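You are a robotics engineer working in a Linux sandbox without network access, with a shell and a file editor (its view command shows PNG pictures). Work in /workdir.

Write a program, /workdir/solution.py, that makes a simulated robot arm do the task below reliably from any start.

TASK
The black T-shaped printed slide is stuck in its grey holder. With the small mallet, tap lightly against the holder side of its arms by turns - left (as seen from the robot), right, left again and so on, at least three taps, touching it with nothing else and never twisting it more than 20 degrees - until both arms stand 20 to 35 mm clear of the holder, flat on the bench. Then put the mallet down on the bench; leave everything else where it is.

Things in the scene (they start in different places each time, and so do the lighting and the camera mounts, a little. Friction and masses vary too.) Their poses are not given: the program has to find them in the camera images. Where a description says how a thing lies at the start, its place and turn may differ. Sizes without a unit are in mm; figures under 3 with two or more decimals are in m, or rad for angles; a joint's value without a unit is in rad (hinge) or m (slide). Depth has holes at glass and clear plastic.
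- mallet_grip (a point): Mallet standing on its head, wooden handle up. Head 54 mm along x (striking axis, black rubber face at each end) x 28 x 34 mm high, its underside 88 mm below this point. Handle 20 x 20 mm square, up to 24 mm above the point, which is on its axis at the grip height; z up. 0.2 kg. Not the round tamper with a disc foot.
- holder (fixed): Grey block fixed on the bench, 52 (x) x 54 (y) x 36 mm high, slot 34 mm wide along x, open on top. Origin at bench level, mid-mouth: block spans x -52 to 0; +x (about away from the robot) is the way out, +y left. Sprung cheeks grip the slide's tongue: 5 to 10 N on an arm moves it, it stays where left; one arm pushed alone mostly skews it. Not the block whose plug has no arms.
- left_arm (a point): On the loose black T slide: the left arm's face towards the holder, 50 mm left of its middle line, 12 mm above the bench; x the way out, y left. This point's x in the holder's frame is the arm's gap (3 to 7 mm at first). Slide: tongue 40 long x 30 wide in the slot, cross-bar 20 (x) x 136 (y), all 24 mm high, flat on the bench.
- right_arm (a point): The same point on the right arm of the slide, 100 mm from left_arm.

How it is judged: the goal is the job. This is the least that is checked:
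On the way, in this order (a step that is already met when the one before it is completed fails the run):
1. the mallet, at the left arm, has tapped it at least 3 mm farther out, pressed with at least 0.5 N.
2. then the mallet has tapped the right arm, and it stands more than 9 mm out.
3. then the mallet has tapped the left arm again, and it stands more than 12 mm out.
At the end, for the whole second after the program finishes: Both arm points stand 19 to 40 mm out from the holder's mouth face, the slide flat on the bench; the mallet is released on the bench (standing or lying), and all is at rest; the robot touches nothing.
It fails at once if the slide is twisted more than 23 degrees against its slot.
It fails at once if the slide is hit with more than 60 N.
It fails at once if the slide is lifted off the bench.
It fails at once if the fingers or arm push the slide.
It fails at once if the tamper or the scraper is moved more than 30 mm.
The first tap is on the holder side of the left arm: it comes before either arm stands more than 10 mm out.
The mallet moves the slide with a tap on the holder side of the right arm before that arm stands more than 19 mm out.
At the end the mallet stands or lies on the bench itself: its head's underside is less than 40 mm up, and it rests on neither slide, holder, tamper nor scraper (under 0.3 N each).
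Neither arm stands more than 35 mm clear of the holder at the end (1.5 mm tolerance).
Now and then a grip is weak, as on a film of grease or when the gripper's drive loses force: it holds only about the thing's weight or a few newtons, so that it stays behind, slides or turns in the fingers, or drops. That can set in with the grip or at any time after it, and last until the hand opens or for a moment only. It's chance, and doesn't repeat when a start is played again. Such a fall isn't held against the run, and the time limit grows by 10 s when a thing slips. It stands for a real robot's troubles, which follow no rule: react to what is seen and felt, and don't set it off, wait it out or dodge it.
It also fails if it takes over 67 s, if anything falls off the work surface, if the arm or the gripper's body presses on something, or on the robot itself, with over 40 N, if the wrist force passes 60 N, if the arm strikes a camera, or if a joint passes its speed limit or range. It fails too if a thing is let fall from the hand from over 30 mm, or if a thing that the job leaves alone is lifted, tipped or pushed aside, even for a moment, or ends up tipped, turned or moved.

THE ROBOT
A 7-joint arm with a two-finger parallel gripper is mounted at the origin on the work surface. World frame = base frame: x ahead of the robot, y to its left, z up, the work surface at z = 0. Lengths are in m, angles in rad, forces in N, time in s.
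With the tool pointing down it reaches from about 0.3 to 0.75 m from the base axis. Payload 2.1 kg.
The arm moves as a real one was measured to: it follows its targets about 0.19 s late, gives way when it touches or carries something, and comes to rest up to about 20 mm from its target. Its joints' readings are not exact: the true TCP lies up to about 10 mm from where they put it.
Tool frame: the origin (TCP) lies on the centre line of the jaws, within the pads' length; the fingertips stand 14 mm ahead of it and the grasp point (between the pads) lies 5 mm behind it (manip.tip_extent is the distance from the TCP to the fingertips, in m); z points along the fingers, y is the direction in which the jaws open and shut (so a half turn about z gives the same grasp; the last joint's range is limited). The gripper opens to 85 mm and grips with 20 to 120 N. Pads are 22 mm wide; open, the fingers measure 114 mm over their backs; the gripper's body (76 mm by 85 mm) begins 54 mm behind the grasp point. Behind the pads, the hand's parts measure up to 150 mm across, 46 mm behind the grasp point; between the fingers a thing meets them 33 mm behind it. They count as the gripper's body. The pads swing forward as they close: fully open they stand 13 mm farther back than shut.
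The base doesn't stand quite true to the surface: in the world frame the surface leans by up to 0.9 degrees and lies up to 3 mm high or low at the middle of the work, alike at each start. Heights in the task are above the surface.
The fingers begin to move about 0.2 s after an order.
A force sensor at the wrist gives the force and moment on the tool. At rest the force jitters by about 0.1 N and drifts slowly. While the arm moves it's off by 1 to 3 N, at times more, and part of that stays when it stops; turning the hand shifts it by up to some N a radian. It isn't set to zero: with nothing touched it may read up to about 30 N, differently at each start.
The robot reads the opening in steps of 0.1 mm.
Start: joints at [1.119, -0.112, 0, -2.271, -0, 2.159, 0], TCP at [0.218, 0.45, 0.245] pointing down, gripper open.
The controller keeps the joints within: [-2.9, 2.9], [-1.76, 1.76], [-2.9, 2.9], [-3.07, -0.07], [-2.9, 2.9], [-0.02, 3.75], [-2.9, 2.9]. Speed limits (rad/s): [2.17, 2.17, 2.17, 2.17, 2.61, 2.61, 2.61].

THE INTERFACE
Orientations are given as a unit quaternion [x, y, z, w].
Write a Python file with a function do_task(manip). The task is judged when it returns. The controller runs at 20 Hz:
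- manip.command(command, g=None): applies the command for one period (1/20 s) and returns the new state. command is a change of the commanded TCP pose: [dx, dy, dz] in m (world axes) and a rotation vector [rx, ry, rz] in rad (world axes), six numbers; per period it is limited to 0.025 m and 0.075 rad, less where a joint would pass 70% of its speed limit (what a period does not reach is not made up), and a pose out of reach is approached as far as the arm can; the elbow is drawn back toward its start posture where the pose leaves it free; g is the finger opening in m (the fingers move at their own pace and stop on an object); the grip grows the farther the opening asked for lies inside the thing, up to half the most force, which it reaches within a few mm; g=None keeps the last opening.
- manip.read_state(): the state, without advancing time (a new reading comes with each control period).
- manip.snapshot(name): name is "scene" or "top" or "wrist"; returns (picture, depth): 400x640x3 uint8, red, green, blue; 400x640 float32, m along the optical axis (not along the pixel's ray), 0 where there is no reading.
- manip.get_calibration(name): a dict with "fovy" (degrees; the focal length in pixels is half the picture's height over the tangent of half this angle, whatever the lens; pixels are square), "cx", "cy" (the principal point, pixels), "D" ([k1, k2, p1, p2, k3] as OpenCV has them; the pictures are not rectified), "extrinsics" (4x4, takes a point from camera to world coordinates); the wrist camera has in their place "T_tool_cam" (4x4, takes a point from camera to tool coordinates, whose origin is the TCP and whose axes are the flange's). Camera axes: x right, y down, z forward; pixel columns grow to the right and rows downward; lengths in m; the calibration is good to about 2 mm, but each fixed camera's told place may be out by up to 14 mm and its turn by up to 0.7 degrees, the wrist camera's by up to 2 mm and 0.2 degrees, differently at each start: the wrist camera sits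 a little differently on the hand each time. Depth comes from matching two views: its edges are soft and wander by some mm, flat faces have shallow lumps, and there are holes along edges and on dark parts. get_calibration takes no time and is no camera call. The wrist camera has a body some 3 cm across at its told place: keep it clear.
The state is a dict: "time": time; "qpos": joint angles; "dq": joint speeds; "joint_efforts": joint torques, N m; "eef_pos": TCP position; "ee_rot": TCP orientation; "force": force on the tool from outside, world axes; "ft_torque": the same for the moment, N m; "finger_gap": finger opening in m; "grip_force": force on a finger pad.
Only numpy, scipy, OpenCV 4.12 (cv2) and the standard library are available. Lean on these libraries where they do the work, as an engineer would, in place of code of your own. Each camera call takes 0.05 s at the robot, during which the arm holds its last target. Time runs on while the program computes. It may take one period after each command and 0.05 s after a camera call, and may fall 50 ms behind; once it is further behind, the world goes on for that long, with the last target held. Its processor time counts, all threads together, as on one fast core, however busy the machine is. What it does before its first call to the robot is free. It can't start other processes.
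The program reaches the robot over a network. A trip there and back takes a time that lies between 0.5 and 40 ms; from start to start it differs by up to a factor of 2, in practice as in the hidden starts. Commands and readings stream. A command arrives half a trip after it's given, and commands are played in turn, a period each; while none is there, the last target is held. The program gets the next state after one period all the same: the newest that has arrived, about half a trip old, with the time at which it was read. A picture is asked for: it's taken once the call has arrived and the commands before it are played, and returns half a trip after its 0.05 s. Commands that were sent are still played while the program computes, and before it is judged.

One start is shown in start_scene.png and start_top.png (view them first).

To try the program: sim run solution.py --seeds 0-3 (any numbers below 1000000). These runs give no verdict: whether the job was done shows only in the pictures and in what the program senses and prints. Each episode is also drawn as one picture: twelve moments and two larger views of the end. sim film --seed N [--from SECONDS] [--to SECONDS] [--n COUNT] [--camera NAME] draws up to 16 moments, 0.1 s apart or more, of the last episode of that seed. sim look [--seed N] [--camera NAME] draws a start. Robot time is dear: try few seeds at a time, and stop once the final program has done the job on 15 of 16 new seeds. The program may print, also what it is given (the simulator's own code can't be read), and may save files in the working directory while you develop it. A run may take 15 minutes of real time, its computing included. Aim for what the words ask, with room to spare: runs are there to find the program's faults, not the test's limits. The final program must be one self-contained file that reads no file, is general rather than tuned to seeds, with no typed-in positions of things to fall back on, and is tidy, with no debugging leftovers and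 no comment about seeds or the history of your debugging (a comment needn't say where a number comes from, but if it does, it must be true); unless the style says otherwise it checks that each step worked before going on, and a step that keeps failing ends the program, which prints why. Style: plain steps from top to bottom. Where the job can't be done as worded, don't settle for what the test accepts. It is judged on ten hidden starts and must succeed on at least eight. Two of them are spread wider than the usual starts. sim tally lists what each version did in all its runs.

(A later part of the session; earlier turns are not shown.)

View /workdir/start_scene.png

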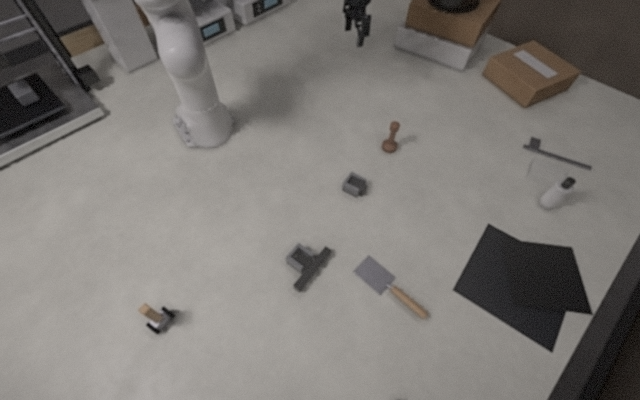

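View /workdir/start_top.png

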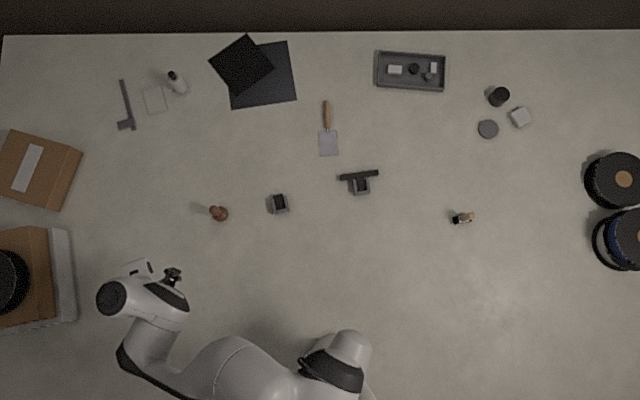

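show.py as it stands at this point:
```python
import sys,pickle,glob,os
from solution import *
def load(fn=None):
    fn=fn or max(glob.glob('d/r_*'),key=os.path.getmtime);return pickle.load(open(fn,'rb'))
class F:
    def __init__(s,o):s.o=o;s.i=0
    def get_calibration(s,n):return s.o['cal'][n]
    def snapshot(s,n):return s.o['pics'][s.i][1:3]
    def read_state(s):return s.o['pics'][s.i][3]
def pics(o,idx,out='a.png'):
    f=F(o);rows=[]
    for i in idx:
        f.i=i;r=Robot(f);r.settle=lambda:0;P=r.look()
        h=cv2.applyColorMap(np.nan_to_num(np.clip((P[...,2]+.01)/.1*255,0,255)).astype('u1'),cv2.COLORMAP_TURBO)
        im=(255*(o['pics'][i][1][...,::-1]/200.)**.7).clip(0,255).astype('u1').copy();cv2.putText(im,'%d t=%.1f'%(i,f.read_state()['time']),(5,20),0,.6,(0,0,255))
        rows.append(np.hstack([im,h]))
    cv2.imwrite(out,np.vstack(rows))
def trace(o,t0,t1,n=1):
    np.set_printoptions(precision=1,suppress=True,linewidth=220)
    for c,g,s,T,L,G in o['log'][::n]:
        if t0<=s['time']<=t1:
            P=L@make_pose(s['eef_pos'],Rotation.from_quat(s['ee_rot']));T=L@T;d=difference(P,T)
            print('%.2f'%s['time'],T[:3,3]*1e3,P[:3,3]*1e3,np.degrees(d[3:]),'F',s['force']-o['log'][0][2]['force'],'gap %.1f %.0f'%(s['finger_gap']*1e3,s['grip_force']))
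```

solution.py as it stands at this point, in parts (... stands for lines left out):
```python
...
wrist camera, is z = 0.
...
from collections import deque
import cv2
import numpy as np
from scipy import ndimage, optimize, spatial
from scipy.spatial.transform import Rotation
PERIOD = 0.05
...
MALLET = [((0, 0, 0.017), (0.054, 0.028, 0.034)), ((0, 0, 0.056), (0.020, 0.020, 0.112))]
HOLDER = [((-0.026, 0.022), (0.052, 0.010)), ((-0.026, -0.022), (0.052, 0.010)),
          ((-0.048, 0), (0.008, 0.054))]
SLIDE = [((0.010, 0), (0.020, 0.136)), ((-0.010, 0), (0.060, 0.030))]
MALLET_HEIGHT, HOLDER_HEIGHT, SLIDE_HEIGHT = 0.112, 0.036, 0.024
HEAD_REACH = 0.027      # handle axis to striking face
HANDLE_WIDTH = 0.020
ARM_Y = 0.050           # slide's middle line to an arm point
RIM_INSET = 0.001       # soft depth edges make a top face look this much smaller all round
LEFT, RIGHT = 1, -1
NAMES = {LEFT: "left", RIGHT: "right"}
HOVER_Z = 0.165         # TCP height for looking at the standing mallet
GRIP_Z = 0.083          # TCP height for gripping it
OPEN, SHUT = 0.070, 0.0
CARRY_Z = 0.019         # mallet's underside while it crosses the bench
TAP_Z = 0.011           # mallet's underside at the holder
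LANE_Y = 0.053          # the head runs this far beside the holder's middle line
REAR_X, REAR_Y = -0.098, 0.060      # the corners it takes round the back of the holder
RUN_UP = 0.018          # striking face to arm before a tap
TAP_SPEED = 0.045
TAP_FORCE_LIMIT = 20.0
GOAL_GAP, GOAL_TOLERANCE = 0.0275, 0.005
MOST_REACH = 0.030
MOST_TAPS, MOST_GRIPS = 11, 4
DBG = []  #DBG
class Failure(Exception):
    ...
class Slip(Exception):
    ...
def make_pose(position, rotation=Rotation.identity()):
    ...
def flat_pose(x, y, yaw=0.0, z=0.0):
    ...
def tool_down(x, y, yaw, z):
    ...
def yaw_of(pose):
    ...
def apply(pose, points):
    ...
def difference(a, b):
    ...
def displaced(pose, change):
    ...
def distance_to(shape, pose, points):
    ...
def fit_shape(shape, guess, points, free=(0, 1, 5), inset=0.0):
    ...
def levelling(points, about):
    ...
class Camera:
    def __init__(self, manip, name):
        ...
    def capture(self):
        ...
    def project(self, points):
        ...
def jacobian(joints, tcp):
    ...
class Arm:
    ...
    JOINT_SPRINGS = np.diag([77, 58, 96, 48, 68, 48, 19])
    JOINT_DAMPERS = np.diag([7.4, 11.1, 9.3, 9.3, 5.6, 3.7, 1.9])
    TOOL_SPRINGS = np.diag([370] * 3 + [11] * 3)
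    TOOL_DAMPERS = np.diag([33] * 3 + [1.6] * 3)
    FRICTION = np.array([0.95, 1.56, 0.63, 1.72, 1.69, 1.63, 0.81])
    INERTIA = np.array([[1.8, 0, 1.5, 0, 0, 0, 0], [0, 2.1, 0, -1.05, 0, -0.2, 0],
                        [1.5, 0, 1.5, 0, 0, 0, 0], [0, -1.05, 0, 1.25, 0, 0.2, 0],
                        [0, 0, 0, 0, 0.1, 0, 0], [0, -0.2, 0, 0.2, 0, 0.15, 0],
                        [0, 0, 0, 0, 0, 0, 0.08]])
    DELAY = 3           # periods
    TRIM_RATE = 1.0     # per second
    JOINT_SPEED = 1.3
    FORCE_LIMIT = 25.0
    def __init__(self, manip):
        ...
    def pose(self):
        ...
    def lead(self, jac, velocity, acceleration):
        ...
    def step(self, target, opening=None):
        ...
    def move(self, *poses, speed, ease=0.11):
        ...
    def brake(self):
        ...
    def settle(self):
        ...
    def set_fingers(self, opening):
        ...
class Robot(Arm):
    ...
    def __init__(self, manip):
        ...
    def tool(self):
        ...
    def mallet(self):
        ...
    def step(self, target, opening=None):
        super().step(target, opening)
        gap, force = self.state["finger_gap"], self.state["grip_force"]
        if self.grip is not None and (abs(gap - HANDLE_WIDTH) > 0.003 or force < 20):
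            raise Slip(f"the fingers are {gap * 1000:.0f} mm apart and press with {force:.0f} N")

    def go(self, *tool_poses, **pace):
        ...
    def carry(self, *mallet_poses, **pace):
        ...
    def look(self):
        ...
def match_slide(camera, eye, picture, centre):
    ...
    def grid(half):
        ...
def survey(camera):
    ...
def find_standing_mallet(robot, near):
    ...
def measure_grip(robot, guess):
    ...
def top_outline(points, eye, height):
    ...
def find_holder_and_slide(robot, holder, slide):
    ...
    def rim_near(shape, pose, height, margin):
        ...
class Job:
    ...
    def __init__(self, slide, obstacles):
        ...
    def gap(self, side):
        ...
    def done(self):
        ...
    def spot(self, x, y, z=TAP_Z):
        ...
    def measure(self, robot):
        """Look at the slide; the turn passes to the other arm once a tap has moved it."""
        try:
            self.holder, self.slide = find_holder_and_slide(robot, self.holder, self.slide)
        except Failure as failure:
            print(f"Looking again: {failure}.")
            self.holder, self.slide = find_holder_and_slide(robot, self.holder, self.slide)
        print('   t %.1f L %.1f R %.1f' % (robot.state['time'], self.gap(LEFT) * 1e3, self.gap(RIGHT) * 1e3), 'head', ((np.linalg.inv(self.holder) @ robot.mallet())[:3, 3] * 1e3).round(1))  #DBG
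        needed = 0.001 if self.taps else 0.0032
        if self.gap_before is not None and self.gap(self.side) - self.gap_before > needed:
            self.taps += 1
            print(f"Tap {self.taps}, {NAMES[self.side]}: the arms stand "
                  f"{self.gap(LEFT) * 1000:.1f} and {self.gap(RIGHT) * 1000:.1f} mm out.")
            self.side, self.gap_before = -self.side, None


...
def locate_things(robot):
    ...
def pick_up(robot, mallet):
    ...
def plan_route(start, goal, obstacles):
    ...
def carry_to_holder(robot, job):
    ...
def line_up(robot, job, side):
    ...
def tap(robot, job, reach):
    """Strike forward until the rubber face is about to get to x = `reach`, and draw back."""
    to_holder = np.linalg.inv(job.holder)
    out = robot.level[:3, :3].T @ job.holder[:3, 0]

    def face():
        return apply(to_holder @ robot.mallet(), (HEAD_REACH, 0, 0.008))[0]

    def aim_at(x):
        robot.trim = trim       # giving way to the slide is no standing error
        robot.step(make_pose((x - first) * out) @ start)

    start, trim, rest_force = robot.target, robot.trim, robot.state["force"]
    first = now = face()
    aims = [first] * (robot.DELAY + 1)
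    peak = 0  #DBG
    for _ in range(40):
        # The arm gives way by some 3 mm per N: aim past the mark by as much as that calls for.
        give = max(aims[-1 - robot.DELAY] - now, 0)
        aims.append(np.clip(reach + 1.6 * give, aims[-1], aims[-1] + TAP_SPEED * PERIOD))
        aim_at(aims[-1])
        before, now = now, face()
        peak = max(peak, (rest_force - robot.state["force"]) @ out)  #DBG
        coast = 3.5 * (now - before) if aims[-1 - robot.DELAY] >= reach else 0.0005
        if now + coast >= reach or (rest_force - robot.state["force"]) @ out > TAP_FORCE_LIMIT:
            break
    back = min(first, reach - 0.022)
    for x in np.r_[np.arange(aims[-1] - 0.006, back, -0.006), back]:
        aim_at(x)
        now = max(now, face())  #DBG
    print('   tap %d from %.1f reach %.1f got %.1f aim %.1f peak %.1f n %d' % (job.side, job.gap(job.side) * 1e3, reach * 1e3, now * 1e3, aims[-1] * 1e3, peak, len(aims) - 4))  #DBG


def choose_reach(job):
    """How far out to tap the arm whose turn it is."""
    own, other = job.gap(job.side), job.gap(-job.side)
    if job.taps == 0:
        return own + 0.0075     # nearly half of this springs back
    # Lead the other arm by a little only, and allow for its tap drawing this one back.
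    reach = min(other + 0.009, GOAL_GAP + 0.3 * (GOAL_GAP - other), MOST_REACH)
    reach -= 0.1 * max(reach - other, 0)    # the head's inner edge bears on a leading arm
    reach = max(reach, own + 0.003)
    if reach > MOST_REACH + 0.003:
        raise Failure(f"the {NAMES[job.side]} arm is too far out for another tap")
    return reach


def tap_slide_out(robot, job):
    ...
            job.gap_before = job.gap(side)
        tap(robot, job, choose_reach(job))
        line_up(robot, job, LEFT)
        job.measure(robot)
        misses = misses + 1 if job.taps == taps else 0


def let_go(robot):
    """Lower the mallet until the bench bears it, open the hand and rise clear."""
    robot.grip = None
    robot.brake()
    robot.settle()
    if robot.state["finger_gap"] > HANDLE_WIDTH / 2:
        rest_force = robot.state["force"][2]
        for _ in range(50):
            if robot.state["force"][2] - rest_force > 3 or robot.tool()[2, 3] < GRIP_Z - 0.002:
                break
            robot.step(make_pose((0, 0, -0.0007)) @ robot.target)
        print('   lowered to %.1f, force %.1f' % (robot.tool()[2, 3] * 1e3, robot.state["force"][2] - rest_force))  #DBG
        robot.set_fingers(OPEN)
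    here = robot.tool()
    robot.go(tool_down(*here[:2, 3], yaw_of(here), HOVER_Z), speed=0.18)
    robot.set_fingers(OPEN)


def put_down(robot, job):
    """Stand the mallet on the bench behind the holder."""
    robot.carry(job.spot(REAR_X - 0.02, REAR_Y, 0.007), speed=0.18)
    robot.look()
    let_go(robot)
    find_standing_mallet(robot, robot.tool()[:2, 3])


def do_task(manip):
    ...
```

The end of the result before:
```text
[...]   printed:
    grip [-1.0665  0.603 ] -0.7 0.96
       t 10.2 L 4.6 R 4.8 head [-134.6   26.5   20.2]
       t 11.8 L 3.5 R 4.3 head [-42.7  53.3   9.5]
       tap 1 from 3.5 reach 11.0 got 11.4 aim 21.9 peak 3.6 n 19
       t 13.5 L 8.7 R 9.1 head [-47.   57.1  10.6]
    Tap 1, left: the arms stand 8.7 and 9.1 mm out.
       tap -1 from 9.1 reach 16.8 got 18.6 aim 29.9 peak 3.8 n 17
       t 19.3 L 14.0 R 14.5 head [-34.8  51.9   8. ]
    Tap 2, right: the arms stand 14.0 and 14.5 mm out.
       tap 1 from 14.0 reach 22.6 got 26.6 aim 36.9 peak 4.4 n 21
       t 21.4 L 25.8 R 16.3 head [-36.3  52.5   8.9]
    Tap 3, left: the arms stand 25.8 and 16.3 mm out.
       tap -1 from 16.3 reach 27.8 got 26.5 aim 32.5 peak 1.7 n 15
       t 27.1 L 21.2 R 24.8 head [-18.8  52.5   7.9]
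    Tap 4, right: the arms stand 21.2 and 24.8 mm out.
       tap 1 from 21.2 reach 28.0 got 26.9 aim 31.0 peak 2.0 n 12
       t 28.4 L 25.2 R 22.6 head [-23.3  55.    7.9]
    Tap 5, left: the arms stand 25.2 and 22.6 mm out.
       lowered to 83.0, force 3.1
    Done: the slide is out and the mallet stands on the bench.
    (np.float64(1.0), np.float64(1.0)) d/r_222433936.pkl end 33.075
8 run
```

```bash
cd /workdir; cat > t7.py <<'E'
from show import *
def overlay(fn,which):
    o=load(fn);f=F(o);f.i=0;sl,pl,ob=survey(Camera(f,'top'));H=sl@flat_pose(-.005,0);out=[]
    for i in range(1,len(o['pics'])):
        if o['pics'][i][4] is None:continue
        f.i=i;r=Robot(f);r.settle=lambda:0;P=r.look();r.look=lambda:P;r.grip=o['pics'][i][4]
        if apply(np.linalg.inv(H),r.mallet()[:3,3])[1]<-.03:continue
        try:H,sl=find_holder_and_slide(r,H,sl)
        except Failure:continue
        E=np.linalg.inv(r.tool()@r.camera.mount);row=[]
        x,y=np.meshgrid(np.arange(-.06,.06,.0002),np.arange(.075,-.075,-.0002))
        for z,shape,pose in ((.036,HOLDER,H),(.024,SLIDE,sl)):
            g=apply(H,np.dstack([x,y,x*0+z]));px=r.camera.project(apply(E,g))
            im=cv2.remap((255*(o['pics'][i][1][...,::-1]/150.)**.7).clip(0,255).astype('u1'),px,None,cv2.INTER_CUBIC)
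            im[(abs(distance_to(shape,pose,g))<.00011)&((np.indices(x.shape).sum(0)//8)%2==0)]=(0,0,255);row.append(im)
        out.append(np.hstack(row))
    return out[which]
cv2.imwrite('a.png',np.vstack([overlay('d/r_222354124.pkl',1),overlay('d/r_222424064.pkl',-2)]))
trace(load('d/r_222450271.pkl'),6.6,18,3)
E
python3 t7.py
```

View /workdir/a.png

```text
6.62 [ 373.  -454.5   83.2] [ 371.  -453.8   83.5] [-0.   0.1  0.8] F [-0.3  3.  -0.5] gap 70.0 0
6.78 [ 373.  -454.5   83. ] [ 372.1 -453.9   83.4] [-0.1 -0.   0.7] F [-0.8  2.3  0.4] gap 70.0 0
6.92 [ 373.  -454.5   83. ] [ 373.8 -453.7   84. ] [-0.2  0.   0.5] F [-0.5  2.6  0.4] gap 70.0 0
7.08 [ 373.  -454.5   83. ] [ 374.5 -453.3   84. ] [-0.2  0.   0.3] F [-0.4  2.8 -0.1] gap 70.0 0
7.22 [ 373.  -454.5   83. ] [ 374.2 -453.6   83.7] [-0.2  0.   0.2] F [-1.   2.5 -0.2] gap 70.0 0
7.38 [ 373.  -454.5   83. ] [ 373.8 -454.    83.6] [-0.2  0.   0.2] F [-1.   2.4 -0.4] gap 54.5 0
7.53 [ 373.  -454.5   83. ] [ 373.6 -454.2   83.4] [-0.1  0.   0.1] F [-0.9  2.1  0.5] gap 31.8 0
7.67 [ 373.  -454.5   83. ] [ 373.7 -454.2   83.2] [-0.1 -0.   0.1] F [-0.8  2.5 -0.6] gap 19.3 61
7.83 [ 373.  -454.5   83. ] [ 373.7 -454.2   83.2] [-0.1 -0.   0.1] F [-1.   3.1  1.2] gap 19.3 61
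8.11 [ 373.1 -454.4   83.5] [ 373.7 -454.2   83.5] [-0.  -0.   0.1] F [-0.9  2.6  0.6] gap 19.8 17
8.26 [ 373.1 -454.4   83.5] [ 373.8 -454.2   83.5] [-0.  -0.   0.1] F [-1.1  2.5  0.6] gap 19.8 16
8.41 [ 373.1 -454.4   83.5] [ 373.8 -454.2   83.5] [-0.  -0.   0.1] F [-0.9  2.4  0.6] gap 19.8 16
8.56 [ 373.1 -454.4   82.8] [ 373.8 -454.2   83.5] [ 0. -0.  0.] F [-1.2  2.5  0.9] gap 19.8 16
8.71 [ 373.1 -454.4   80.7] [ 373.8 -454.2   83.3] [ 0.1 -0.2 -0. ] F [-0.6  2.7  1.4] gap 19.8 16
8.86 [ 373.1 -454.4   78.6] [ 373.8 -454.3   83.2] [ 0.2 -0.3 -0.1] F [-0.8  3.   1.9] gap 19.8 16
9.01 [ 373.2 -454.4   76.5] [ 373.9 -454.3   82.8] [ 0.2 -0.3 -0. ] F [-0.5  2.9  1.9] gap 19.8 16
9.16 [ 373.2 -454.4   74.4] [ 373.8 -454.3   81. ] [ 0.2 -0.3  0.1] F [-0.8  2.6  1.7] gap 19.8 16
9.31 [ 373.2 -454.4   73.7] [ 373.6 -454.2   78.3] [ 0.2 -0.2  0.1] F [-0.7  2.6  0.3] gap 19.8 16
9.46 [ 373.2 -454.4   73.7] [ 373.5 -454.2   78.2] [0. 0. 0.] F [-1.1  2.8  0.1] gap 28.1 0
9.61 [ 373.2 -454.4   73.7] [ 373.3 -454.3   78.2] [-0.   0.1  0. ] F [-1.1  2.8  0.2] gap 50.5 0
9.76 [ 373.2 -454.4   73.7] [ 373.  -454.6   78.1] [-0.   0.1 -0. ] F [-0.8  2.6  0.2] gap 69.8 0
9.91 [ 373.2 -454.4   73.7] [ 372.8 -454.6   78. ] [-0.   0.1 -0. ] F [-1.1  2.4  0.3] gap 70.0 0
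10.06 [ 373.2 -454.4   74.6] [ 372.8 -454.6   77.8] [ 0.   0.1 -0. ] F [-1.1  2.7 -0.2] gap 70.0 0
10.21 [ 373.1 -454.5   84. ] [ 372.7 -455.1   78.9] [-0.2  0.3 -0.1] F [-1.1  2.4 -1.3] gap 70.0 0
10.36 [ 373.  -454.5  106.2] [ 374.3 -456.5   92.1] [-0.5  0.4 -0.3] F [-0.8  3.2 -1.5] gap 70.0 0
10.51 [ 372.9 -454.6  133. ] [ 376.6 -457.8  120.1] [-0.6  0.3 -0.4] F [-1.   2.8 -1. ] gap 70.0 0
10.66 [ 372.9 -454.6  155. ] [ 377.3 -457.4  149. ] [-0.6  0.1 -0.4] F [-1.   3.8  1.7] gap 70.0 0
10.81 [ 372.8 -454.6  164.1] [ 376.  -455.8  165.5] [-0.4  0.1 -0.4] F [-1.2  2.4  1.2] gap 70.0 0
10.96 [ 372.8 -454.6  165. ] [ 374.3 -455.4  166.7] [-0.2  0.1 -0.6] F [-0.9  2.2  0.4] gap 70.0 0
11.11 [ 372.8 -454.6  165. ] [ 372.4 -455.4  165.5] [-0.   0.2 -0.7] F [-0.9  2.5 -0.5] gap 70.0 0
11.26 [ 372.8 -454.6  165. ] [ 371.6 -454.9  164.6] [ 0.1  0.2 -0.8] F [-0.6  2.8 -0.2] gap 70.0 0
11.41 [ 372.8 -454.6  165. ] [ 371.8 -454.5  164.5] [ 0.2  0.2 -0.7] F [-0.5  2.5 -0.2] gap 70.0 0
11.64 [ 372.7 -454.8  164.9] [ 372.2 -454.3  164.4] [ 0.2  0.2 -0.7] F [-0.8  2.1 -0.4] gap 70.0 0
11.79 [ 372.7 -454.8  164.2] [ 372.2 -454.2  164.3] [ 0.2  0.2 -0.7] F [-0.6  2.   0.5] gap 70.0 0
11.94 [ 372.8 -455.3  157.4] [ 372.1 -454.2  159.6] [ 0.1  0.  -0.6] F [0.  2.6 0.1] gap 70.0 0
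12.09 [ 372.9 -456.   148. ] [ 370.4 -454.3  146.4] [ 0.2  0.1 -0.3] F [-0.1  3.1 -1.3] gap 70.0 0
12.24 [ 373.  -456.2  145. ] [ 370.2 -455.3  137.5] [ 0.2  0.1 -0.1] F [-1.   1.9 -0.6] gap 70.0 0
12.39 [ 373.  -456.2  145. ] [ 371.3 -455.4  137.6] [ 0.1 -0.  -0. ] F [-0.3  2.1  0.4] gap 70.0 0
12.54 [ 373.  -456.2  145. ] [ 372.3 -455.6  138.4] [ 0.  -0.1  0. ] F [-0.8  2.4 -0.1] gap 70.0 0
12.78 [ 373.1 -456.2  144.8] [ 373.  -455.9  138.9] [-0.  -0.1  0.1] F [-0.5  2.4 -0.1] gap 70.0 0
12.93 [ 373.1 -456.1  141.2] [ 373.1 -455.8  138.9] [-0.  -0.1  0.1] F [-0.4  2.4  0.2] gap 70.0 0
13.07 [ 373.2 -456.1  128.9] [ 372.4 -455.3  134.1] [ 0.1 -0.1  0. ] F [-0.4  2.   1.2] gap 70.0 0
13.22 [ 373.4 -456.   111.4] [ 371.4 -455.   118.6] [ 0.1 -0.  -0. ] F [-0.7  2.2 -0.8] gap 70.0 0
13.38 [ 373.5 -455.9   94.6] [ 371.1 -455.1   99.5] [ 0.2  0.1 -0. ] F [-2.2  2.8  0.1] gap 70.0 0
13.53 [ 373.6 -455.9   84.9] [ 371.6 -455.5   84.9] [0.1 0.1 0. ] F [ 0.4  0.5 -0.7] gap 70.0 0
13.68 [ 373.6 -455.9   83. ] [ 372.2 -455.9   80.8] [-0.  0.  0.] F [-1.2  3.1 -0.2] gap 70.0 0
13.82 [ 373.6 -455.9   83. ] [ 372.8 -456.3   81.3] [-0.1 -0.   0.1] F [-0.7  3.   0.1] gap 70.0 0
13.97 [ 373.6 -455.9   83. ] [ 373.5 -456.5   81.8] [-0.1 -0.1  0.1] F [-0.7  2.3 -0. ] gap 70.0 0
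14.12 [ 373.6 -455.9   83. ] [ 373.8 -456.5   81.9] [-0.1 -0.1  0.1] F [-0.9  2.7  0. ] gap 68.6 0
14.28 [ 373.6 -455.9   83. ] [ 374.  -456.5   82. ] [-0.1 -0.1  0.1] F [-0.6  2.8 -0.4] gap 47.0 0
14.43 [ 373.6 -455.9   83. ] [ 374.1 -456.4   82. ] [-0.1 -0.1  0.1] F [-0.5  3.1  2.1] gap 24.2 1
14.57 [ 373.6 -455.9   83. ] [ 374.4 -456.3   82.1] [-0.1 -0.1  0.2] F [-0.7  2.8 -2. ] gap 19.3 61
14.72 [ 373.6 -455.9   83. ] [ 374.4 -456.3   82.1] [-0.1 -0.1  0.2] F [-0.5  2.6 -2.3] gap 19.3 61
15.02 [ 373.7 -455.8   83.4] [ 374.5 -456.2   82.5] [-0.1 -0.1  0.2] F [-0.6  2.3 -2.2] gap 19.3 61
15.17 [ 373.5 -455.8   86.4] [ 374.1 -455.8   82.9] [-0.  -0.   0.1] F [-0.2  2.6 -2.9] gap 19.3 61
15.32 [ 373.1 -455.8   94.8] [ 373.5 -455.2   89.3] [0.1 0.2 0.2] F [-0.5  3.  -3.2] gap 19.3 61
15.47 [ 372.9 -455.8  100.7] [ 373.4 -455.2  100.3] [0.1 0.2 0.2] F [-1.1  2.6 -0.6] gap 19.3 61
15.62 [ 372.8 -455.8  101.5] [ 373.5 -455.1  104.6] [0.  0.1 0.2] F [-0.3  1.9 -1.2] gap 19.3 61
15.77 [ 372.8 -455.8  101.5] [ 373.3 -455.2  104.5] [0.  0.1 0.2] F [-0.6  1.9 -2.6] gap 19.3 61
16.11 [ 372.8 -455.7  101.3] [ 372.9 -455.5  104.4] [0.  0.1 0.1] F [-0.5  2.5 -2.1] gap 19.3 61
16.26 [ 372.6 -450.7  101.3] [ 373.  -454.2  103.1] [-0.   0.2 -0.4] F [-1.1  1.8 -1.3] gap 19.3 61
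16.41 [ 371.8 -432.7  101.3] [ 374.  -444.3   99.7] [-0.3  0.3 -1.2] F [-1.1  0.6 -3.2] gap 19.3 61
16.56 [ 370.6 -403.1  101.4] [ 373.7 -419.    98.8] [-0.1  0.2 -1.8] F [-2.  -1.  -2.7] gap 19.3 61
16.71 [ 369.2 -370.1  101.4] [ 371.9 -384.8  101. ] [ 0.   0.1 -1.9] F [-1.2  3.7 -1.5] gap 19.3 61
16.86 [ 367.8 -337.2  101.4] [ 369.5 -350.4  103.2] [ 0.1  0.1 -2. ] F [-0.5  1.7 -3. ] gap 19.3 61
17.01 [ 366.4 -304.2  101.4] [ 366.8 -317.3  103.8] [ 0.   0.1 -2.1] F [-0.1  1.2 -0.9] gap 19.3 61
17.16 [ 365.  -271.2  101.4] [ 364.  -285.3  103.4] [-0.1  0.2 -2.2] F [ 0.5  3.5 -0.6] gap 19.3 61
17.31 [ 363.6 -238.3  101.4] [ 361.9 -253.1  102.9] [ 0.2  0.1 -2.7] F [-0.9  0.2 -1.4] gap 19.3 61
17.46 [ 362.2 -205.3  101.4] [ 360.2 -220.8  102.7] [ 0.2  0.  -3. ] F [-0.9 -0.8 -1.3] gap 19.3 61
17.61 [ 360.9 -173.6  101.4] [ 358.8 -188.4  102.6] [ 0.2  0.1 -2.9] F [-1.1  0.9 -0.7] gap 19.3 61
17.76 [ 359.9 -150.5  101.4] [ 356.4 -160.9  102.3] [ 0.1  0.2 -2.3] F [-0.1  3.8 -1.4] gap 19.3 61
17.91 [ 359.5 -141.6  101.5] [ 353.3 -148.6  101.3] [ 0.1  0.3 -1.8] F [-1.6  1.5 -2.2] gap 19.3 61
```

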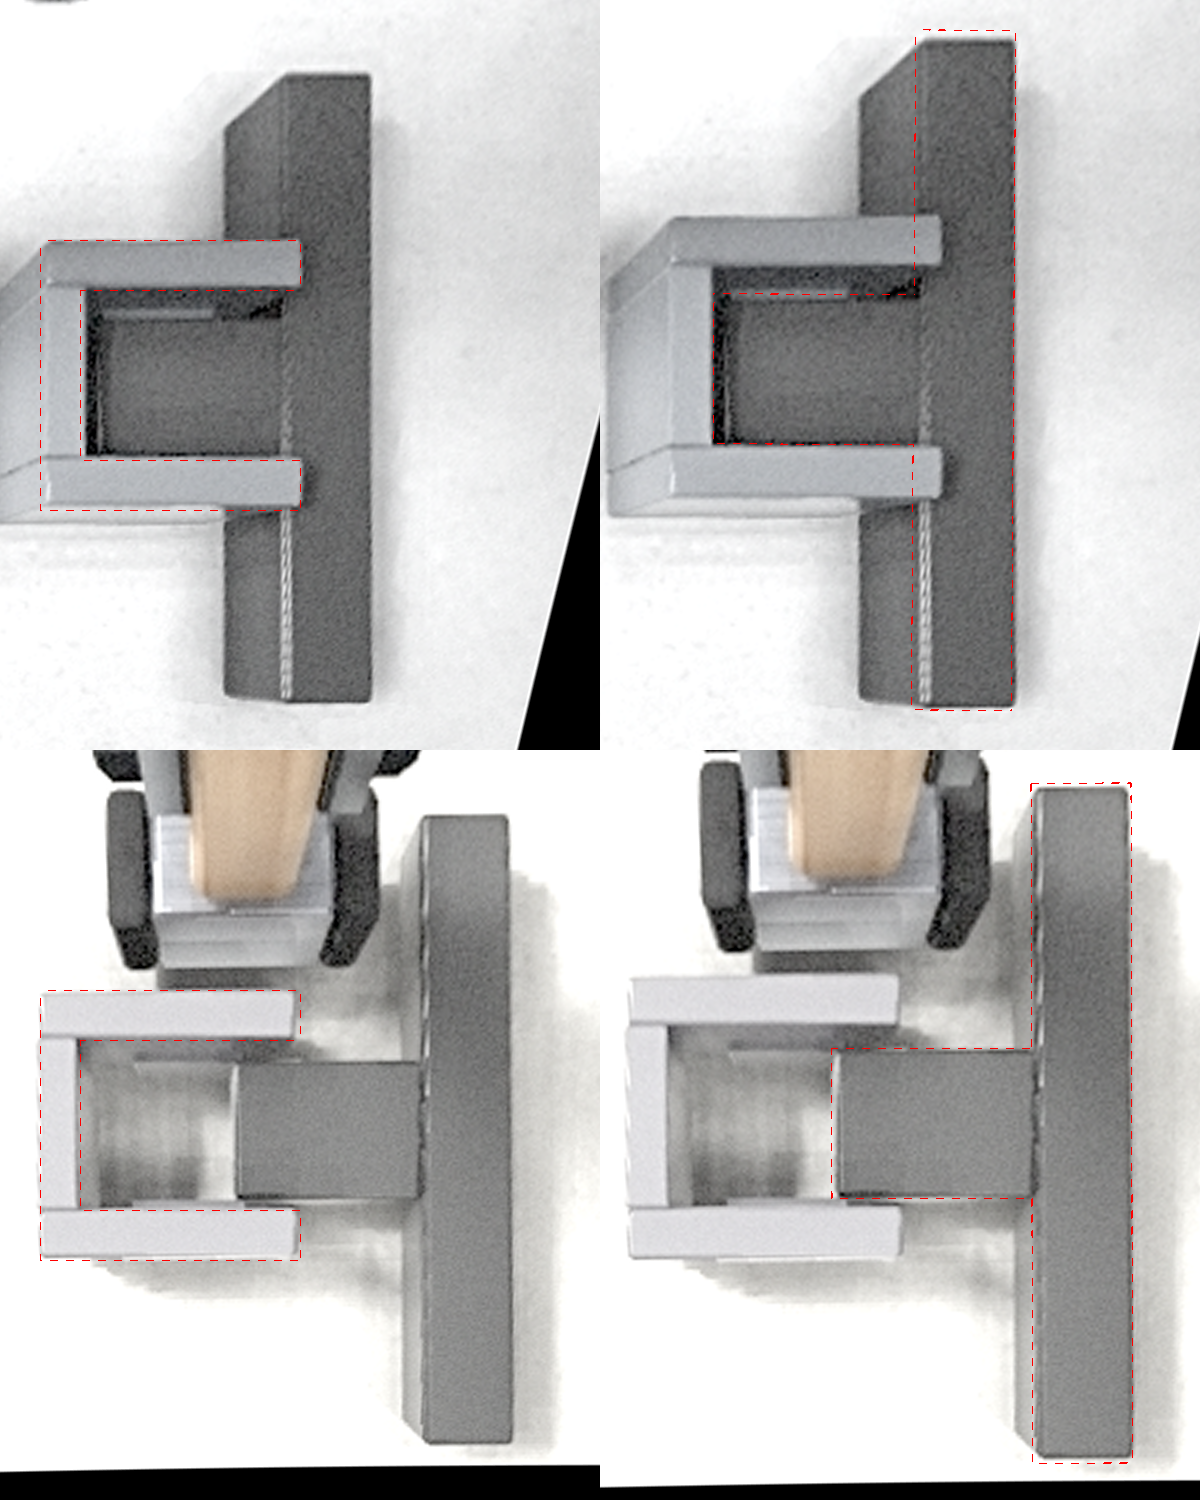

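```bash
cd /workdir; python3 - <<'E'
s=open('solution.py').read()
a=s.index("    for _ in range(40):\n        # The arm gives");b=s.index("    back = min(first")
s=s[:a]+'''    before, stride = now, TAP_SPEED * PERIOD
    for _ in range(40):
        # The arm gives way by some 3 mm per N, so the aim has to pass the mark. Once the
        # arm has had time to answer that, the head's speed tells how far it will run on.
        delayed_aim = aims[-1 - robot.DELAY]
        to_go = reach - now - (3.5 * (now - before) if delayed_aim >= reach else 0)
        farthest = reach + 1.6 * max(delayed_aim - now, 0)
        if to_go <= 0 or (rest_force - robot.state["force"]) @ out > TAP_FORCE_LIMIT:
            break
        aims.append(np.clip(farthest, aims[-1], aims[-1] + min(stride, to_go)))
        aim_at(aims[-1])
        before, now = now, face()
        peak = max(peak, (rest_force - robot.state["force"]) @ out)  #DBG
        if to_go < stride:
            break
'''+s[b:]
s=s.replace("or force < 20)","or force < 40)")
s=s.replace("GOAL_GAP + 0.3 * (GOAL_GAP - other)","GOAL_GAP + 0.001 + 0.3 * (GOAL_GAP - other)")
s=s.replace('''    robot.grip = None
    robot.brake()
''','''    standing_z = GRIP_Z if robot.grip is None else (robot.tool() - robot.mallet())[2, 3]
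    robot.grip = None
    robot.brake()
''').replace("robot.tool()[2, 3] < GRIP_Z - 0.002","robot.tool()[2, 3] < standing_z + 0.001")
s=s.replace('''                let_go(robot)
                mallet = find_standing_mallet(robot, robot.tool()[:2, 3])
''','''                lost_at = robot.tool()[:2, 3]
                let_go(robot)
                mallet = find_standing_mallet(robot, lost_at)
''')
s=s.replace("needed = 0.001 if self.taps else 0.0032","needed = 0.001 if self.taps else 0.003")
open('solution.py','w').write(s)
E
cat > inj.txt <<'E'

_W = dict(t=None, on=False, n=0)
_cmd = _M.command
def _c(s, c, g=None):
    if _W['t'] is not None and s.m.read_state()['time'] > _W['t']:
        _W['t'] = None; _W['on'] = True; g = WEAK; print('INJECT', s.m.read_state()['time'])
    elif g is not None: _W['on'] = False
    st = _cmd(s, c, g)
    if _W['on'] and FAKE and st['finger_gap'] > .015: st = dict(st, grip_force=60.)
    return st
_M.command = _c
_f = globals()[WHERE]
def _h(robot, *a):
    _W['n'] += 1
    if _W['n'] == NTH: _W['t'] = robot.state['time'] + AFTER
    return _f(robot, *a)
globals()[WHERE] = _h
E
cat > inj.sh <<'E'
# name seed where nth after weak fake
(cat solution.py wrap.txt; echo "WHERE='$3';NTH=$4;AFTER=$5;WEAK=$6;FAKE=$7"; cat inj.txt) > inj_$1.py; sim run inj_$1.py --seeds $2
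E
sh inj.sh a 12 carry_to_holder 1 0.6 0.0203 0; sh inj.sh b 13 line_up 3 1.2 0.0203 1;  sh inj.sh c 14 tap 3 0.3 0.0203 0; sh inj.sh d 15 carry_to_holder 1 0.5 0.0203 1
```

```text
seed 12: ran (50.53 s, 0.35 s of it while the program computed)
  peaks (forces smoothed over 0.04 s; joint_speed as a share of its limit): {'wrist_N': 8.63, 'joint_speed': 0.37}
  printed:
    mallet [ 0.3793 -0.3116] 0.99 0.93
    mallet [ 0.3789 -0.3103] 0.98 0.97
    grip [0.7409 0.8194] 0.1 0.95
    Taking a new grip at 8.0 s: the fingers are 20 mm apart and press with 34 N.
       lowered to 82.5, force 0.0
    mallet [ 0.3782 -0.3112] 0.93 0.92
    mallet [ 0.3795 -0.3102] 1.0 0.94
    grip [ 0.066  -0.0385] 0.8 0.96
    INJECT 15.65
    Taking a new grip at 15.9 s: the fingers are 20 mm apart and press with 33 N.
       lowered to 84.1, force 2.1
    mallet [ 0.4132 -0.2802] 1.61 0.92
    mallet [ 0.4137 -0.2799] 1.59 0.96
    grip [0.6065 0.3623] -1.0 0.96
       t 26.8 L 5.0 R 6.0 head [-129.6   15.3   16.9]
       t 28.2 L 5.4 R 4.6 head [-38.8  50.6   8.1]
       tap 1 from 5.4 reach 12.9 got 8.9 aim 20.7 peak 2.4 n 15
       t 29.7 L 5.3 R 5.8 head [-41.1  49.6   8.2]
       tap 1 from 5.3 reach 12.8 got 14.7 aim 29.9 peak 5.2 n 20
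       t 31.5 L 11.2 R 12.0 head [-45.1  49.8  10.5]
    Tap 1, left: the arms stand 11.2 and 12.0 mm out.
       tap -1 from 12.0 reach 19.3 got 21.3 aim 35.3 peak 4.0 n 19
       t 37.1 L 10.6 R 19.5 head [-31.7  55.1   6.9]
    Tap 2, right: the arms stand 10.6 and 19.5 mm out.
       tap 1 from 10.6 reach 27.6 got 28.9 aim 42.3 peak 4.1 n 21
       t 38.9 L 27.9 R 17.3 head [-37.3  52.1   9.3]
    Tap 3, left: the arms stand 27.9 and 17.3 mm out.
       tap -1 from 17.3 reach 28.3 got 28.0 aim 35.8 peak 0.5 n 15
       t 44.5 L 24.4 R 26.0 head [-14.6  55.2   6.2]
    Tap 4, right: the arms stand 24.4 and 26.0 mm out.
       lowered to 82.7, force -0.0
    mallet [ 0.5111 -0.1689] -0.21 0.93
    Done: the slide is out and the mallet stands on the bench.
    (np.float64(1.0), np.float64(1.0)) d/r_222677420.pkl end 49.125
seed 12 drawn, picture: /workdir/pics/film_22_12.png
1 run
seed 13: ran (28.8 s, 0.22 s of it while the program computed)
  peaks (forces smoothed over 0.04 s; joint_speed as a share of its limit): {'wrist_N': 3.58, 'joint_speed': 0.37}
  printed:
    mallet [ 0.4722 -0.3126] 0.47 0.94
    mallet [ 0.4744 -0.3124] 0.41 0.96
    grip [0.2329 1.1219] -2.8 0.95
       t 14.1 L 6.5 R 5.5 head [-134.3    8.1   17.6]
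       t 15.7 L 6.1 R 5.9 head [-37.   52.8   8.2]
       tap 1 from 6.1 reach 13.6 got 12.7 aim 23.9 peak 2.8 n 16
       t 17.1 L 7.6 R 8.4 head [-43.   51.6   8.8]
       tap 1 from 7.6 reach 15.1 got 13.3 aim 19.0 peak 2.8 n 18
    INJECT 18.35
       t 18.8 L 9.4 R 9.6 head [-45.4  51.5  10.3]
    Tap 1, left: the arms stand 9.4 and 9.6 mm out.
       tap -1 from 9.6 reach 17.5 got 14.4 aim 23.7 peak 2.2 n 13
    Taking a new grip at 24.0 s: the head has moved in the wrist camera's view.
       lowered to 83.4, force 0.1
    Stopped: no upright handle is seen where the mallet should be.
    (np.float64(1.0), np.float64(43.1)) d/r_222760633.pkl end 27.4333
seed 13 drawn, picture: /workdir/pics/film_23_13.png
1 run
seed 14: ran (54.94 s, 0.59 s of it while the program computed)
  peaks (forces smoothed over 0.04 s; joint_speed as a share of its limit): {'wrist_N': 8.11, 'joint_speed': 0.37}
  printed:
    mallet [ 0.5874 -0.3243] 2.89 0.96
    mallet [ 0.5871 -0.3238] 2.89 0.97
    grip [-0.4783  1.6581] 0.1 0.96
       t 11.9 L 4.1 R 4.7 head [-148.4    7.5   17.6]
       t 13.4 L 3.8 R 4.3 head [-38.6  49.6   8.2]
       tap 1 from 3.8 reach 11.3 got 14.1 aim 26.5 peak 3.2 n 18
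       t 15.0 L 10.7 R 11.9 head [-44.3  48.3   8.7]
    Tap 1, left: the arms stand 10.7 and 11.9 mm out.
       tap -1 from 11.9 reach 18.8 got 21.6 aim 33.3 peak 3.2 n 18
       t 20.7 L 17.4 R 17.4 head [-30.5  53.2   7.4]
    Tap 2, right: the arms stand 17.4 and 17.4 mm out.
    INJECT 21.025
    Taking a new grip at 21.3 s: the fingers are 20 mm apart and press with 0 N.
       lowered to 93.8, force 3.9
    mallet [ 0.6142 -0.0105] 0.21 0.92
    mallet [ 0.6143 -0.0097] 0.26 0.92
    grip [0.2958 2.8724] 0.1 0.89
       t 30.1 L 18.9 R 18.6 head [-133.4   21.7   19. ]
    Tap 3, left: the arms stand 18.9 and 18.6 mm out.
       tap -1 from 18.6 reach 27.0 got 25.0 aim 31.2 peak 2.9 n 14
       t 35.1 L 16.6 R 19.9 head [-24.8  51.9   7.1]
    Tap 4, right: the arms stand 16.6 and 19.9 mm out.
       tap 1 from 16.6 reach 28.0 got 26.8 aim 36.7 peak 2.7 n 16
       t 36.5 L 24.2 R 16.8 head [-29.5  52.2   8. ]
    Tap 5, left: the arms stand 24.2 and 16.8 mm out.
       tap -1 from 16.8 reach 29.0 got 27.4 aim 33.9 peak 1.1 n 16
       t 42.2 L 20.9 R 23.5 head [-17.1  53.    6.9]
    Tap 6, right: the arms stand 20.9 and 23.5 mm out.
       tap 1 from 20.9 reach 29.1 got 27.5 aim 33.6 peak 1.1 n 12
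       t 43.4 L 24.6 R 21.4 head [-22.2  52.4   7.2]
    Tap 7, left: the arms stand 24.6 and 21.4 mm out.
       tap -1 from 21.4 reach 28.9 got 27.8 aim 33.0 peak 1.2 n 15
       t 49.2 L 22.9 R 24.8 head [-16.9  53.1   6.6]
    Tap 8, right: the arms stand 22.9 and 24.8 mm out.
       lowered to 82.5, force 0.4
    mallet [ 0.5033 -0.0328] 0.23 0.94
    Done: the slide is out and the mallet stands on the bench.
    (np.float64(1.1), np.float64(1.2)) d/r_222876189.pkl end 53.575
seed 14 drawn, picture: /workdir/pics/film_24_14.png
1 run
seed 15: ran (47.15 s, 0.52 s of it while the program computed)
  peaks (forces smoothed over 0.04 s; joint_speed as a share of its limit): {'wrist_N': 5.41, 'joint_speed': 0.5}
  printed:
    mallet [0.4011 0.4081] 0.46 0.95
    mallet [0.4005 0.4089] 0.48 0.93
    grip [0.8514 0.6121] -0.1 0.97
    Taking a new grip at 5.7 s: the fingers are 20 mm apart and press with 40 N.
       lowered to 83.5, force 0.0
    mallet [0.4035 0.4096] 0.45 0.95
    mallet [0.4039 0.4106] 0.43 0.94
    grip [0.7912 1.922 ] -0.6 0.97
    INJECT 13.275
    Taking a new grip at 14.1 s: the head has moved in the wrist camera's view.
       lowered to 83.7, force 1.7
    mallet [0.4047 0.3037] 0.13 0.95
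    mallet [0.4047 0.3046] 0.05 0.96
    grip [1.303  2.5757] 0.1 0.96
       t 25.0 L 7.3 R 5.7 head [-134.6   25.1   19.5]
       t 26.5 L 5.4 R 6.1 head [-37.   54.3  10.3]
       tap 1 from 5.4 reach 12.9 got 15.1 aim 27.4 peak 4.4 n 18
       t 28.0 L 12.5 R 12.8 head [-44.4  54.6  10.2]
    Tap 1, left: the arms stand 12.5 and 12.8 mm out.
       tap -1 from 12.8 reach 20.6 got 20.9 aim 30.3 peak 4.0 n 17
       t 33.7 L 14.3 R 17.9 head [-29.9  51.8   8.6]
    Tap 2, right: the arms stand 14.3 and 17.9 mm out.
       tap 1 from 14.3 reach 26.0 got 27.4 aim 39.6 peak 3.8 n 19
       t 35.5 L 27.6 R 17.8 head [-36.4  51.4   9.2]
    Tap 3, left: the arms stand 27.6 and 17.8 mm out.
       tap -1 from 17.8 reach 28.4 got 26.6 aim 30.3 peak 1.7 n 15
       t 41.3 L 22.9 R 25.7 head [-15.6  52.    8.6]
    Tap 4, right: the arms stand 22.9 and 25.7 mm out.
       lowered to 83.6, force 0.1
    mallet [0.4307 0.222 ] 2.77 0.93
    Done: the slide is out and the mallet stands on the bench.
    (np.float64(1.0), np.float64(24.5)) d/r_222973897.pkl end 45.75
seed 15 drawn, picture: /workdir/pics/film_25_15.png
1 run
```

```bash
cd /workdir; python3 -c "
from show import *
trace(load('d/r_222677420.pkl'),7.3,8.8,1);print();trace(load('d/r_222973897.pkl'),5.1,6.4,1)
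o=load('d/r_222760633.pkl');n=len(o['pics']);pics(o,[n-4,n-3,n-2,n-1])
for fn in sorted(glob.glob('d/r_*')):
  o=load(fn);g=[s['grip_force'] for c,g,s,T,L,G in o['log'] if G is not None];print(fn,np.percentile(g,[0,1,50,100]))
"
```

View /workdir/a.png

```text
7.33 [ 378.9 -310.3   83. ] [ 379.4 -309.5   82.3] [ 0.  -0.1  0.4] F [0.2 0.6 0.3] gap 55.7 0
7.38 [ 378.9 -310.3   83. ] [ 379.5 -309.6   82.3] [ 0.  -0.2  0.4] F [0.2 0.8 0.2] gap 48.3 0
7.42 [ 378.9 -310.3   83. ] [ 379.5 -309.6   82.3] [ 0.1 -0.2  0.4] F [0.3 0.6 0.5] gap 40.7 0
7.47 [ 378.9 -310.3   83. ] [ 379.5 -309.7   82.3] [ 0.1 -0.2  0.4] F [0.3 0.8 0.5] gap 33.0 0
7.53 [ 378.9 -310.3   83. ] [ 379.5 -309.7   82.3] [ 0.1 -0.2  0.4] F [0.3 0.6 0.1] gap 25.5 0
7.58 [ 378.9 -310.3   83. ] [ 379.7 -309.7   82.4] [ 0.1 -0.2  0.4] F [0.7 0.8 0. ] gap 19.3 59
7.62 [ 378.9 -310.3   83. ] [ 379.9 -309.5   82.5] [ 0.1 -0.3  0.4] F [ 0.5  1.  -1.1] gap 19.3 59
7.67 [ 378.9 -310.3   83. ] [ 379.9 -309.4   82.4] [ 0.2 -0.3  0.4] F [ 0.5  0.6 -0.8] gap 19.3 59
7.72 [ 378.9 -310.3   83. ] [ 379.9 -309.4   82.4] [ 0.2 -0.3  0.4] F [0.3 0.9 0.7] gap 19.3 59
7.78 [ 378.9 -310.3   83. ] [ 379.9 -309.5   82.4] [ 0.2 -0.3  0.3] F [0.2 1.  0.5] gap 19.3 59
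7.83 [ 378.9 -310.3   83. ] [ 379.9 -309.5   82.4] [ 0.2 -0.3  0.3] F [0.3 1.  0.4] gap 19.3 59
7.97 [ 379.  -310.1   83.2] [ 380.  -309.4   82.6] [ 0.2 -0.3  0.3] F [0.4 1.  0.6] gap 19.6 34
8.02 [ 379.  -310.1   83.2] [ 380.  -309.4   82.5] [ 0.3 -0.4  0.3] F [0.4 0.7 0.4] gap 19.6 34
8.07 [ 379.  -310.1   83.2] [ 380.  -309.4   82.5] [ 0.3 -0.4  0.3] F [0.2 0.9 0.6] gap 19.6 34
8.12 [ 379.  -310.1   83.2] [ 380.  -309.4   82.6] [ 0.3 -0.4  0.3] F [0.2 0.9 0.9] gap 19.6 34
8.17 [ 379.  -310.1   83.2] [ 380.  -309.4   82.5] [ 0.3 -0.4  0.3] F [0.3 1.2 0.8] gap 19.6 34
8.22 [ 379.  -310.1   83.2] [ 380.  -309.4   82.5] [ 0.3 -0.3  0.4] F [0.4 1.3 0.5] gap 19.6 34
8.27 [ 379.  -310.1   83.2] [ 380.  -309.4   82.5] [ 0.3 -0.3  0.4] F [0.5 1.1 0.5] gap 19.6 34
8.32 [ 379.  -310.1   83.2] [ 380.  -309.4   82.5] [ 0.3 -0.3  0.4] F [0.3 1.  0.6] gap 19.6 34
8.37 [ 379.  -310.1   83.2] [ 380.  -309.4   82.5] [ 0.3 -0.3  0.5] F [0.1 1.1 0.7] gap 19.6 34
8.42 [ 379.  -310.1   83.2] [ 380.  -309.4   82.5] [ 0.3 -0.3  0.5] F [0.2 1.2 0.7] gap 19.6 34
8.47 [ 379.  -310.1   83.2] [ 380.  -309.4   82.5] [ 0.2 -0.3  0.5] F [0.5 1.2 0.5] gap 19.6 34
8.52 [ 379.  -310.1   83.2] [ 380.  -309.4   82.5] [ 0.2 -0.3  0.5] F [0.6 1.2 0.2] gap 19.6 34
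8.57 [ 379.  -310.1   83.2] [ 380.1 -309.4   82.5] [ 0.2 -0.3  0.5] F [0.5 1.4 0.3] gap 19.6 34
8.62 [ 379.  -310.1   83.2] [ 380.1 -309.3   82.5] [ 0.2 -0.3  0.5] F [ 0.3  1.1 -0.1] gap 20.2 1
8.67 [ 379.  -310.1   83.2] [ 380.  -309.5   82.5] [ 0.2 -0.3  0.5] F [0.1 0.7 0.1] gap 26.7 0
8.72 [ 379.  -310.1   83.2] [ 379.9 -309.7   82.6] [ 0.2 -0.3  0.5] F [0.4 1.  0. ] gap 34.1 0
8.77 [ 379.  -310.1   83.2] [ 379.8 -310.    82.6] [ 0.1 -0.3  0.4] F [0.4 1.  0. ] gap 41.6 0

5.14 [400.5 408.9  83. ] [400.  410.1  83.7] [ 0.1 -0.1  0. ] F [-0.8  0.9 -1.7] gap 19.3 62
5.19 [400.5 408.9  83. ] [400.  410.1  83.7] [ 0.1 -0.1  0. ] F [-0.9 -0.2 -1.5] gap 19.3 61
5.24 [400.5 408.9  83. ] [400.  410.   83.7] [ 0.1 -0.1 -0. ] F [-0.6  0.  -1.8] gap 19.3 61
5.29 [400.5 408.9  83. ] [400.1 410.   83.7] [ 0.1 -0.1 -0. ] F [-0.7  0.  -1.7] gap 19.3 61
5.34 [400.5 408.9  83. ] [400.2 409.9  83.7] [ 0.1 -0.1 -0. ] F [-0.6 -0.3 -2. ] gap 19.3 61
5.39 [400.5 408.9  83. ] [400.2 409.9  83.7] [ 0.1 -0.1 -0. ] F [-1.  -0.2 -1.8] gap 19.3 61
5.61 [400.4 409.   82.9] [400.3 409.8  83.5] [ 0.2 -0.1 -0.1] F [-1.1 -0.  -2.4] gap 19.5 42
5.66 [400.4 409.   82.9] [400.2 409.8  83.5] [ 0.2 -0.1 -0.1] F [-1.1 -0.1 -1.8] gap 19.5 40
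5.71 [400.4 409.   83. ] [400.2 409.8  83.5] [ 0.2 -0.1 -0.1] F [-0.7  0.  -1.5] gap 19.5 40
5.76 [400.4 409.   83.1] [400.2 409.8  83.5] [ 0.2 -0.1 -0.1] F [-1.   0.2 -2. ] gap 19.5 40
5.81 [400.4 409.   83.1] [400.2 409.8  83.5] [ 0.2 -0.  -0.1] F [-1.1 -0.  -1.8] gap 19.5 40
5.86 [400.4 409.   83.1] [400.2 409.9  83.5] [ 0.2 -0.  -0.1] F [-1. -0. -2.] gap 19.5 40
5.91 [400.4 409.   83.1] [400.1 409.9  83.5] [ 0.2 -0.  -0.1] F [-1.  -0.1 -1.8] gap 19.5 40
5.96 [400.4 409.   83.1] [400.1 409.9  83.5] [ 0.2 -0.  -0.1] F [-0.9  0.  -2. ] gap 19.5 40
6.01 [400.4 409.   83.1] [400.1 409.9  83.5] [ 0.2 -0.  -0.1] F [-0.9  0.1 -2. ] gap 19.5 40
6.06 [400.4 409.   83.1] [400.1 409.9  83.5] [ 0.2 -0.  -0.1] F [-1.3  0.1 -1.6] gap 19.5 40
6.11 [400.4 409.   83.1] [400.1 409.9  83.5] [ 0.2 -0.  -0.1] F [-1.1 -0.1 -1.5] gap 19.5 40
6.16 [400.4 409.   83.1] [400.1 409.9  83.5] [ 0.2 -0.  -0.1] F [-1.1  0.1 -1.8] gap 19.5 40
6.21 [400.4 409.   83.1] [400.2 409.8  83.4] [ 0.2  0.  -0.1] F [-0.8  0.3 -1.6] gap 19.5 40
6.26 [400.4 409.   83.1] [400.2 409.8  83.5] [ 0.2  0.  -0.1] F [-0.9  0.2 -1.6] gap 19.5 40
6.31 [400.4 409.   83.1] [400.2 409.8  83.4] [ 0.2  0.  -0.1] F [-0.8 -0.   0.2] gap 20.9 0
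6.36 [400.4 409.   83.1] [400.2 409.9  83.5] [ 0.2  0.  -0.1] F [-0.7  0.2  0.2] gap 27.9 0
d/r_221106773.pkl [60.3 60.5 60.7 61. ]
d/r_221886029.pkl [ 0.   0.  60.  62.9]
d/r_222237908.pkl [59.3 59.5 59.9 60.4]
d/r_222252113.pkl [61.4 61.4 61.6 62. ]
d/r_222253488.pkl [57.8 57.9 58.4 59.4]
d/r_222353219.pkl [60.7 60.7 60.8 60.9]
d/r_222354124.pkl [58.6 58.6 58.8 59. ]
d/r_222356527.pkl [59.2 59.2 59.2 59.5]
d/r_222364073.pkl [60.5 60.5 60.6 61. ]
d/r_222424064.pkl [61.5 61.5 61.7 61.9]
d/r_222424075.pkl [58.5 58.5 58.9 59.3]
d/r_222433936.pkl [60.  60.  60.1 60.3]
d/r_222450271.pkl [18.3 61.  61.3 61.4]
d/r_222677420.pkl [32.8 59.3 59.5 59.9]
d/r_222760633.pkl [ 0.   0.  59.1 59.3]
d/r_222876189.pkl [ 0.1 58.5 58.7 58.8]
d/r_222973897.pkl [ 0.   0.6 60.4 62.2]
```

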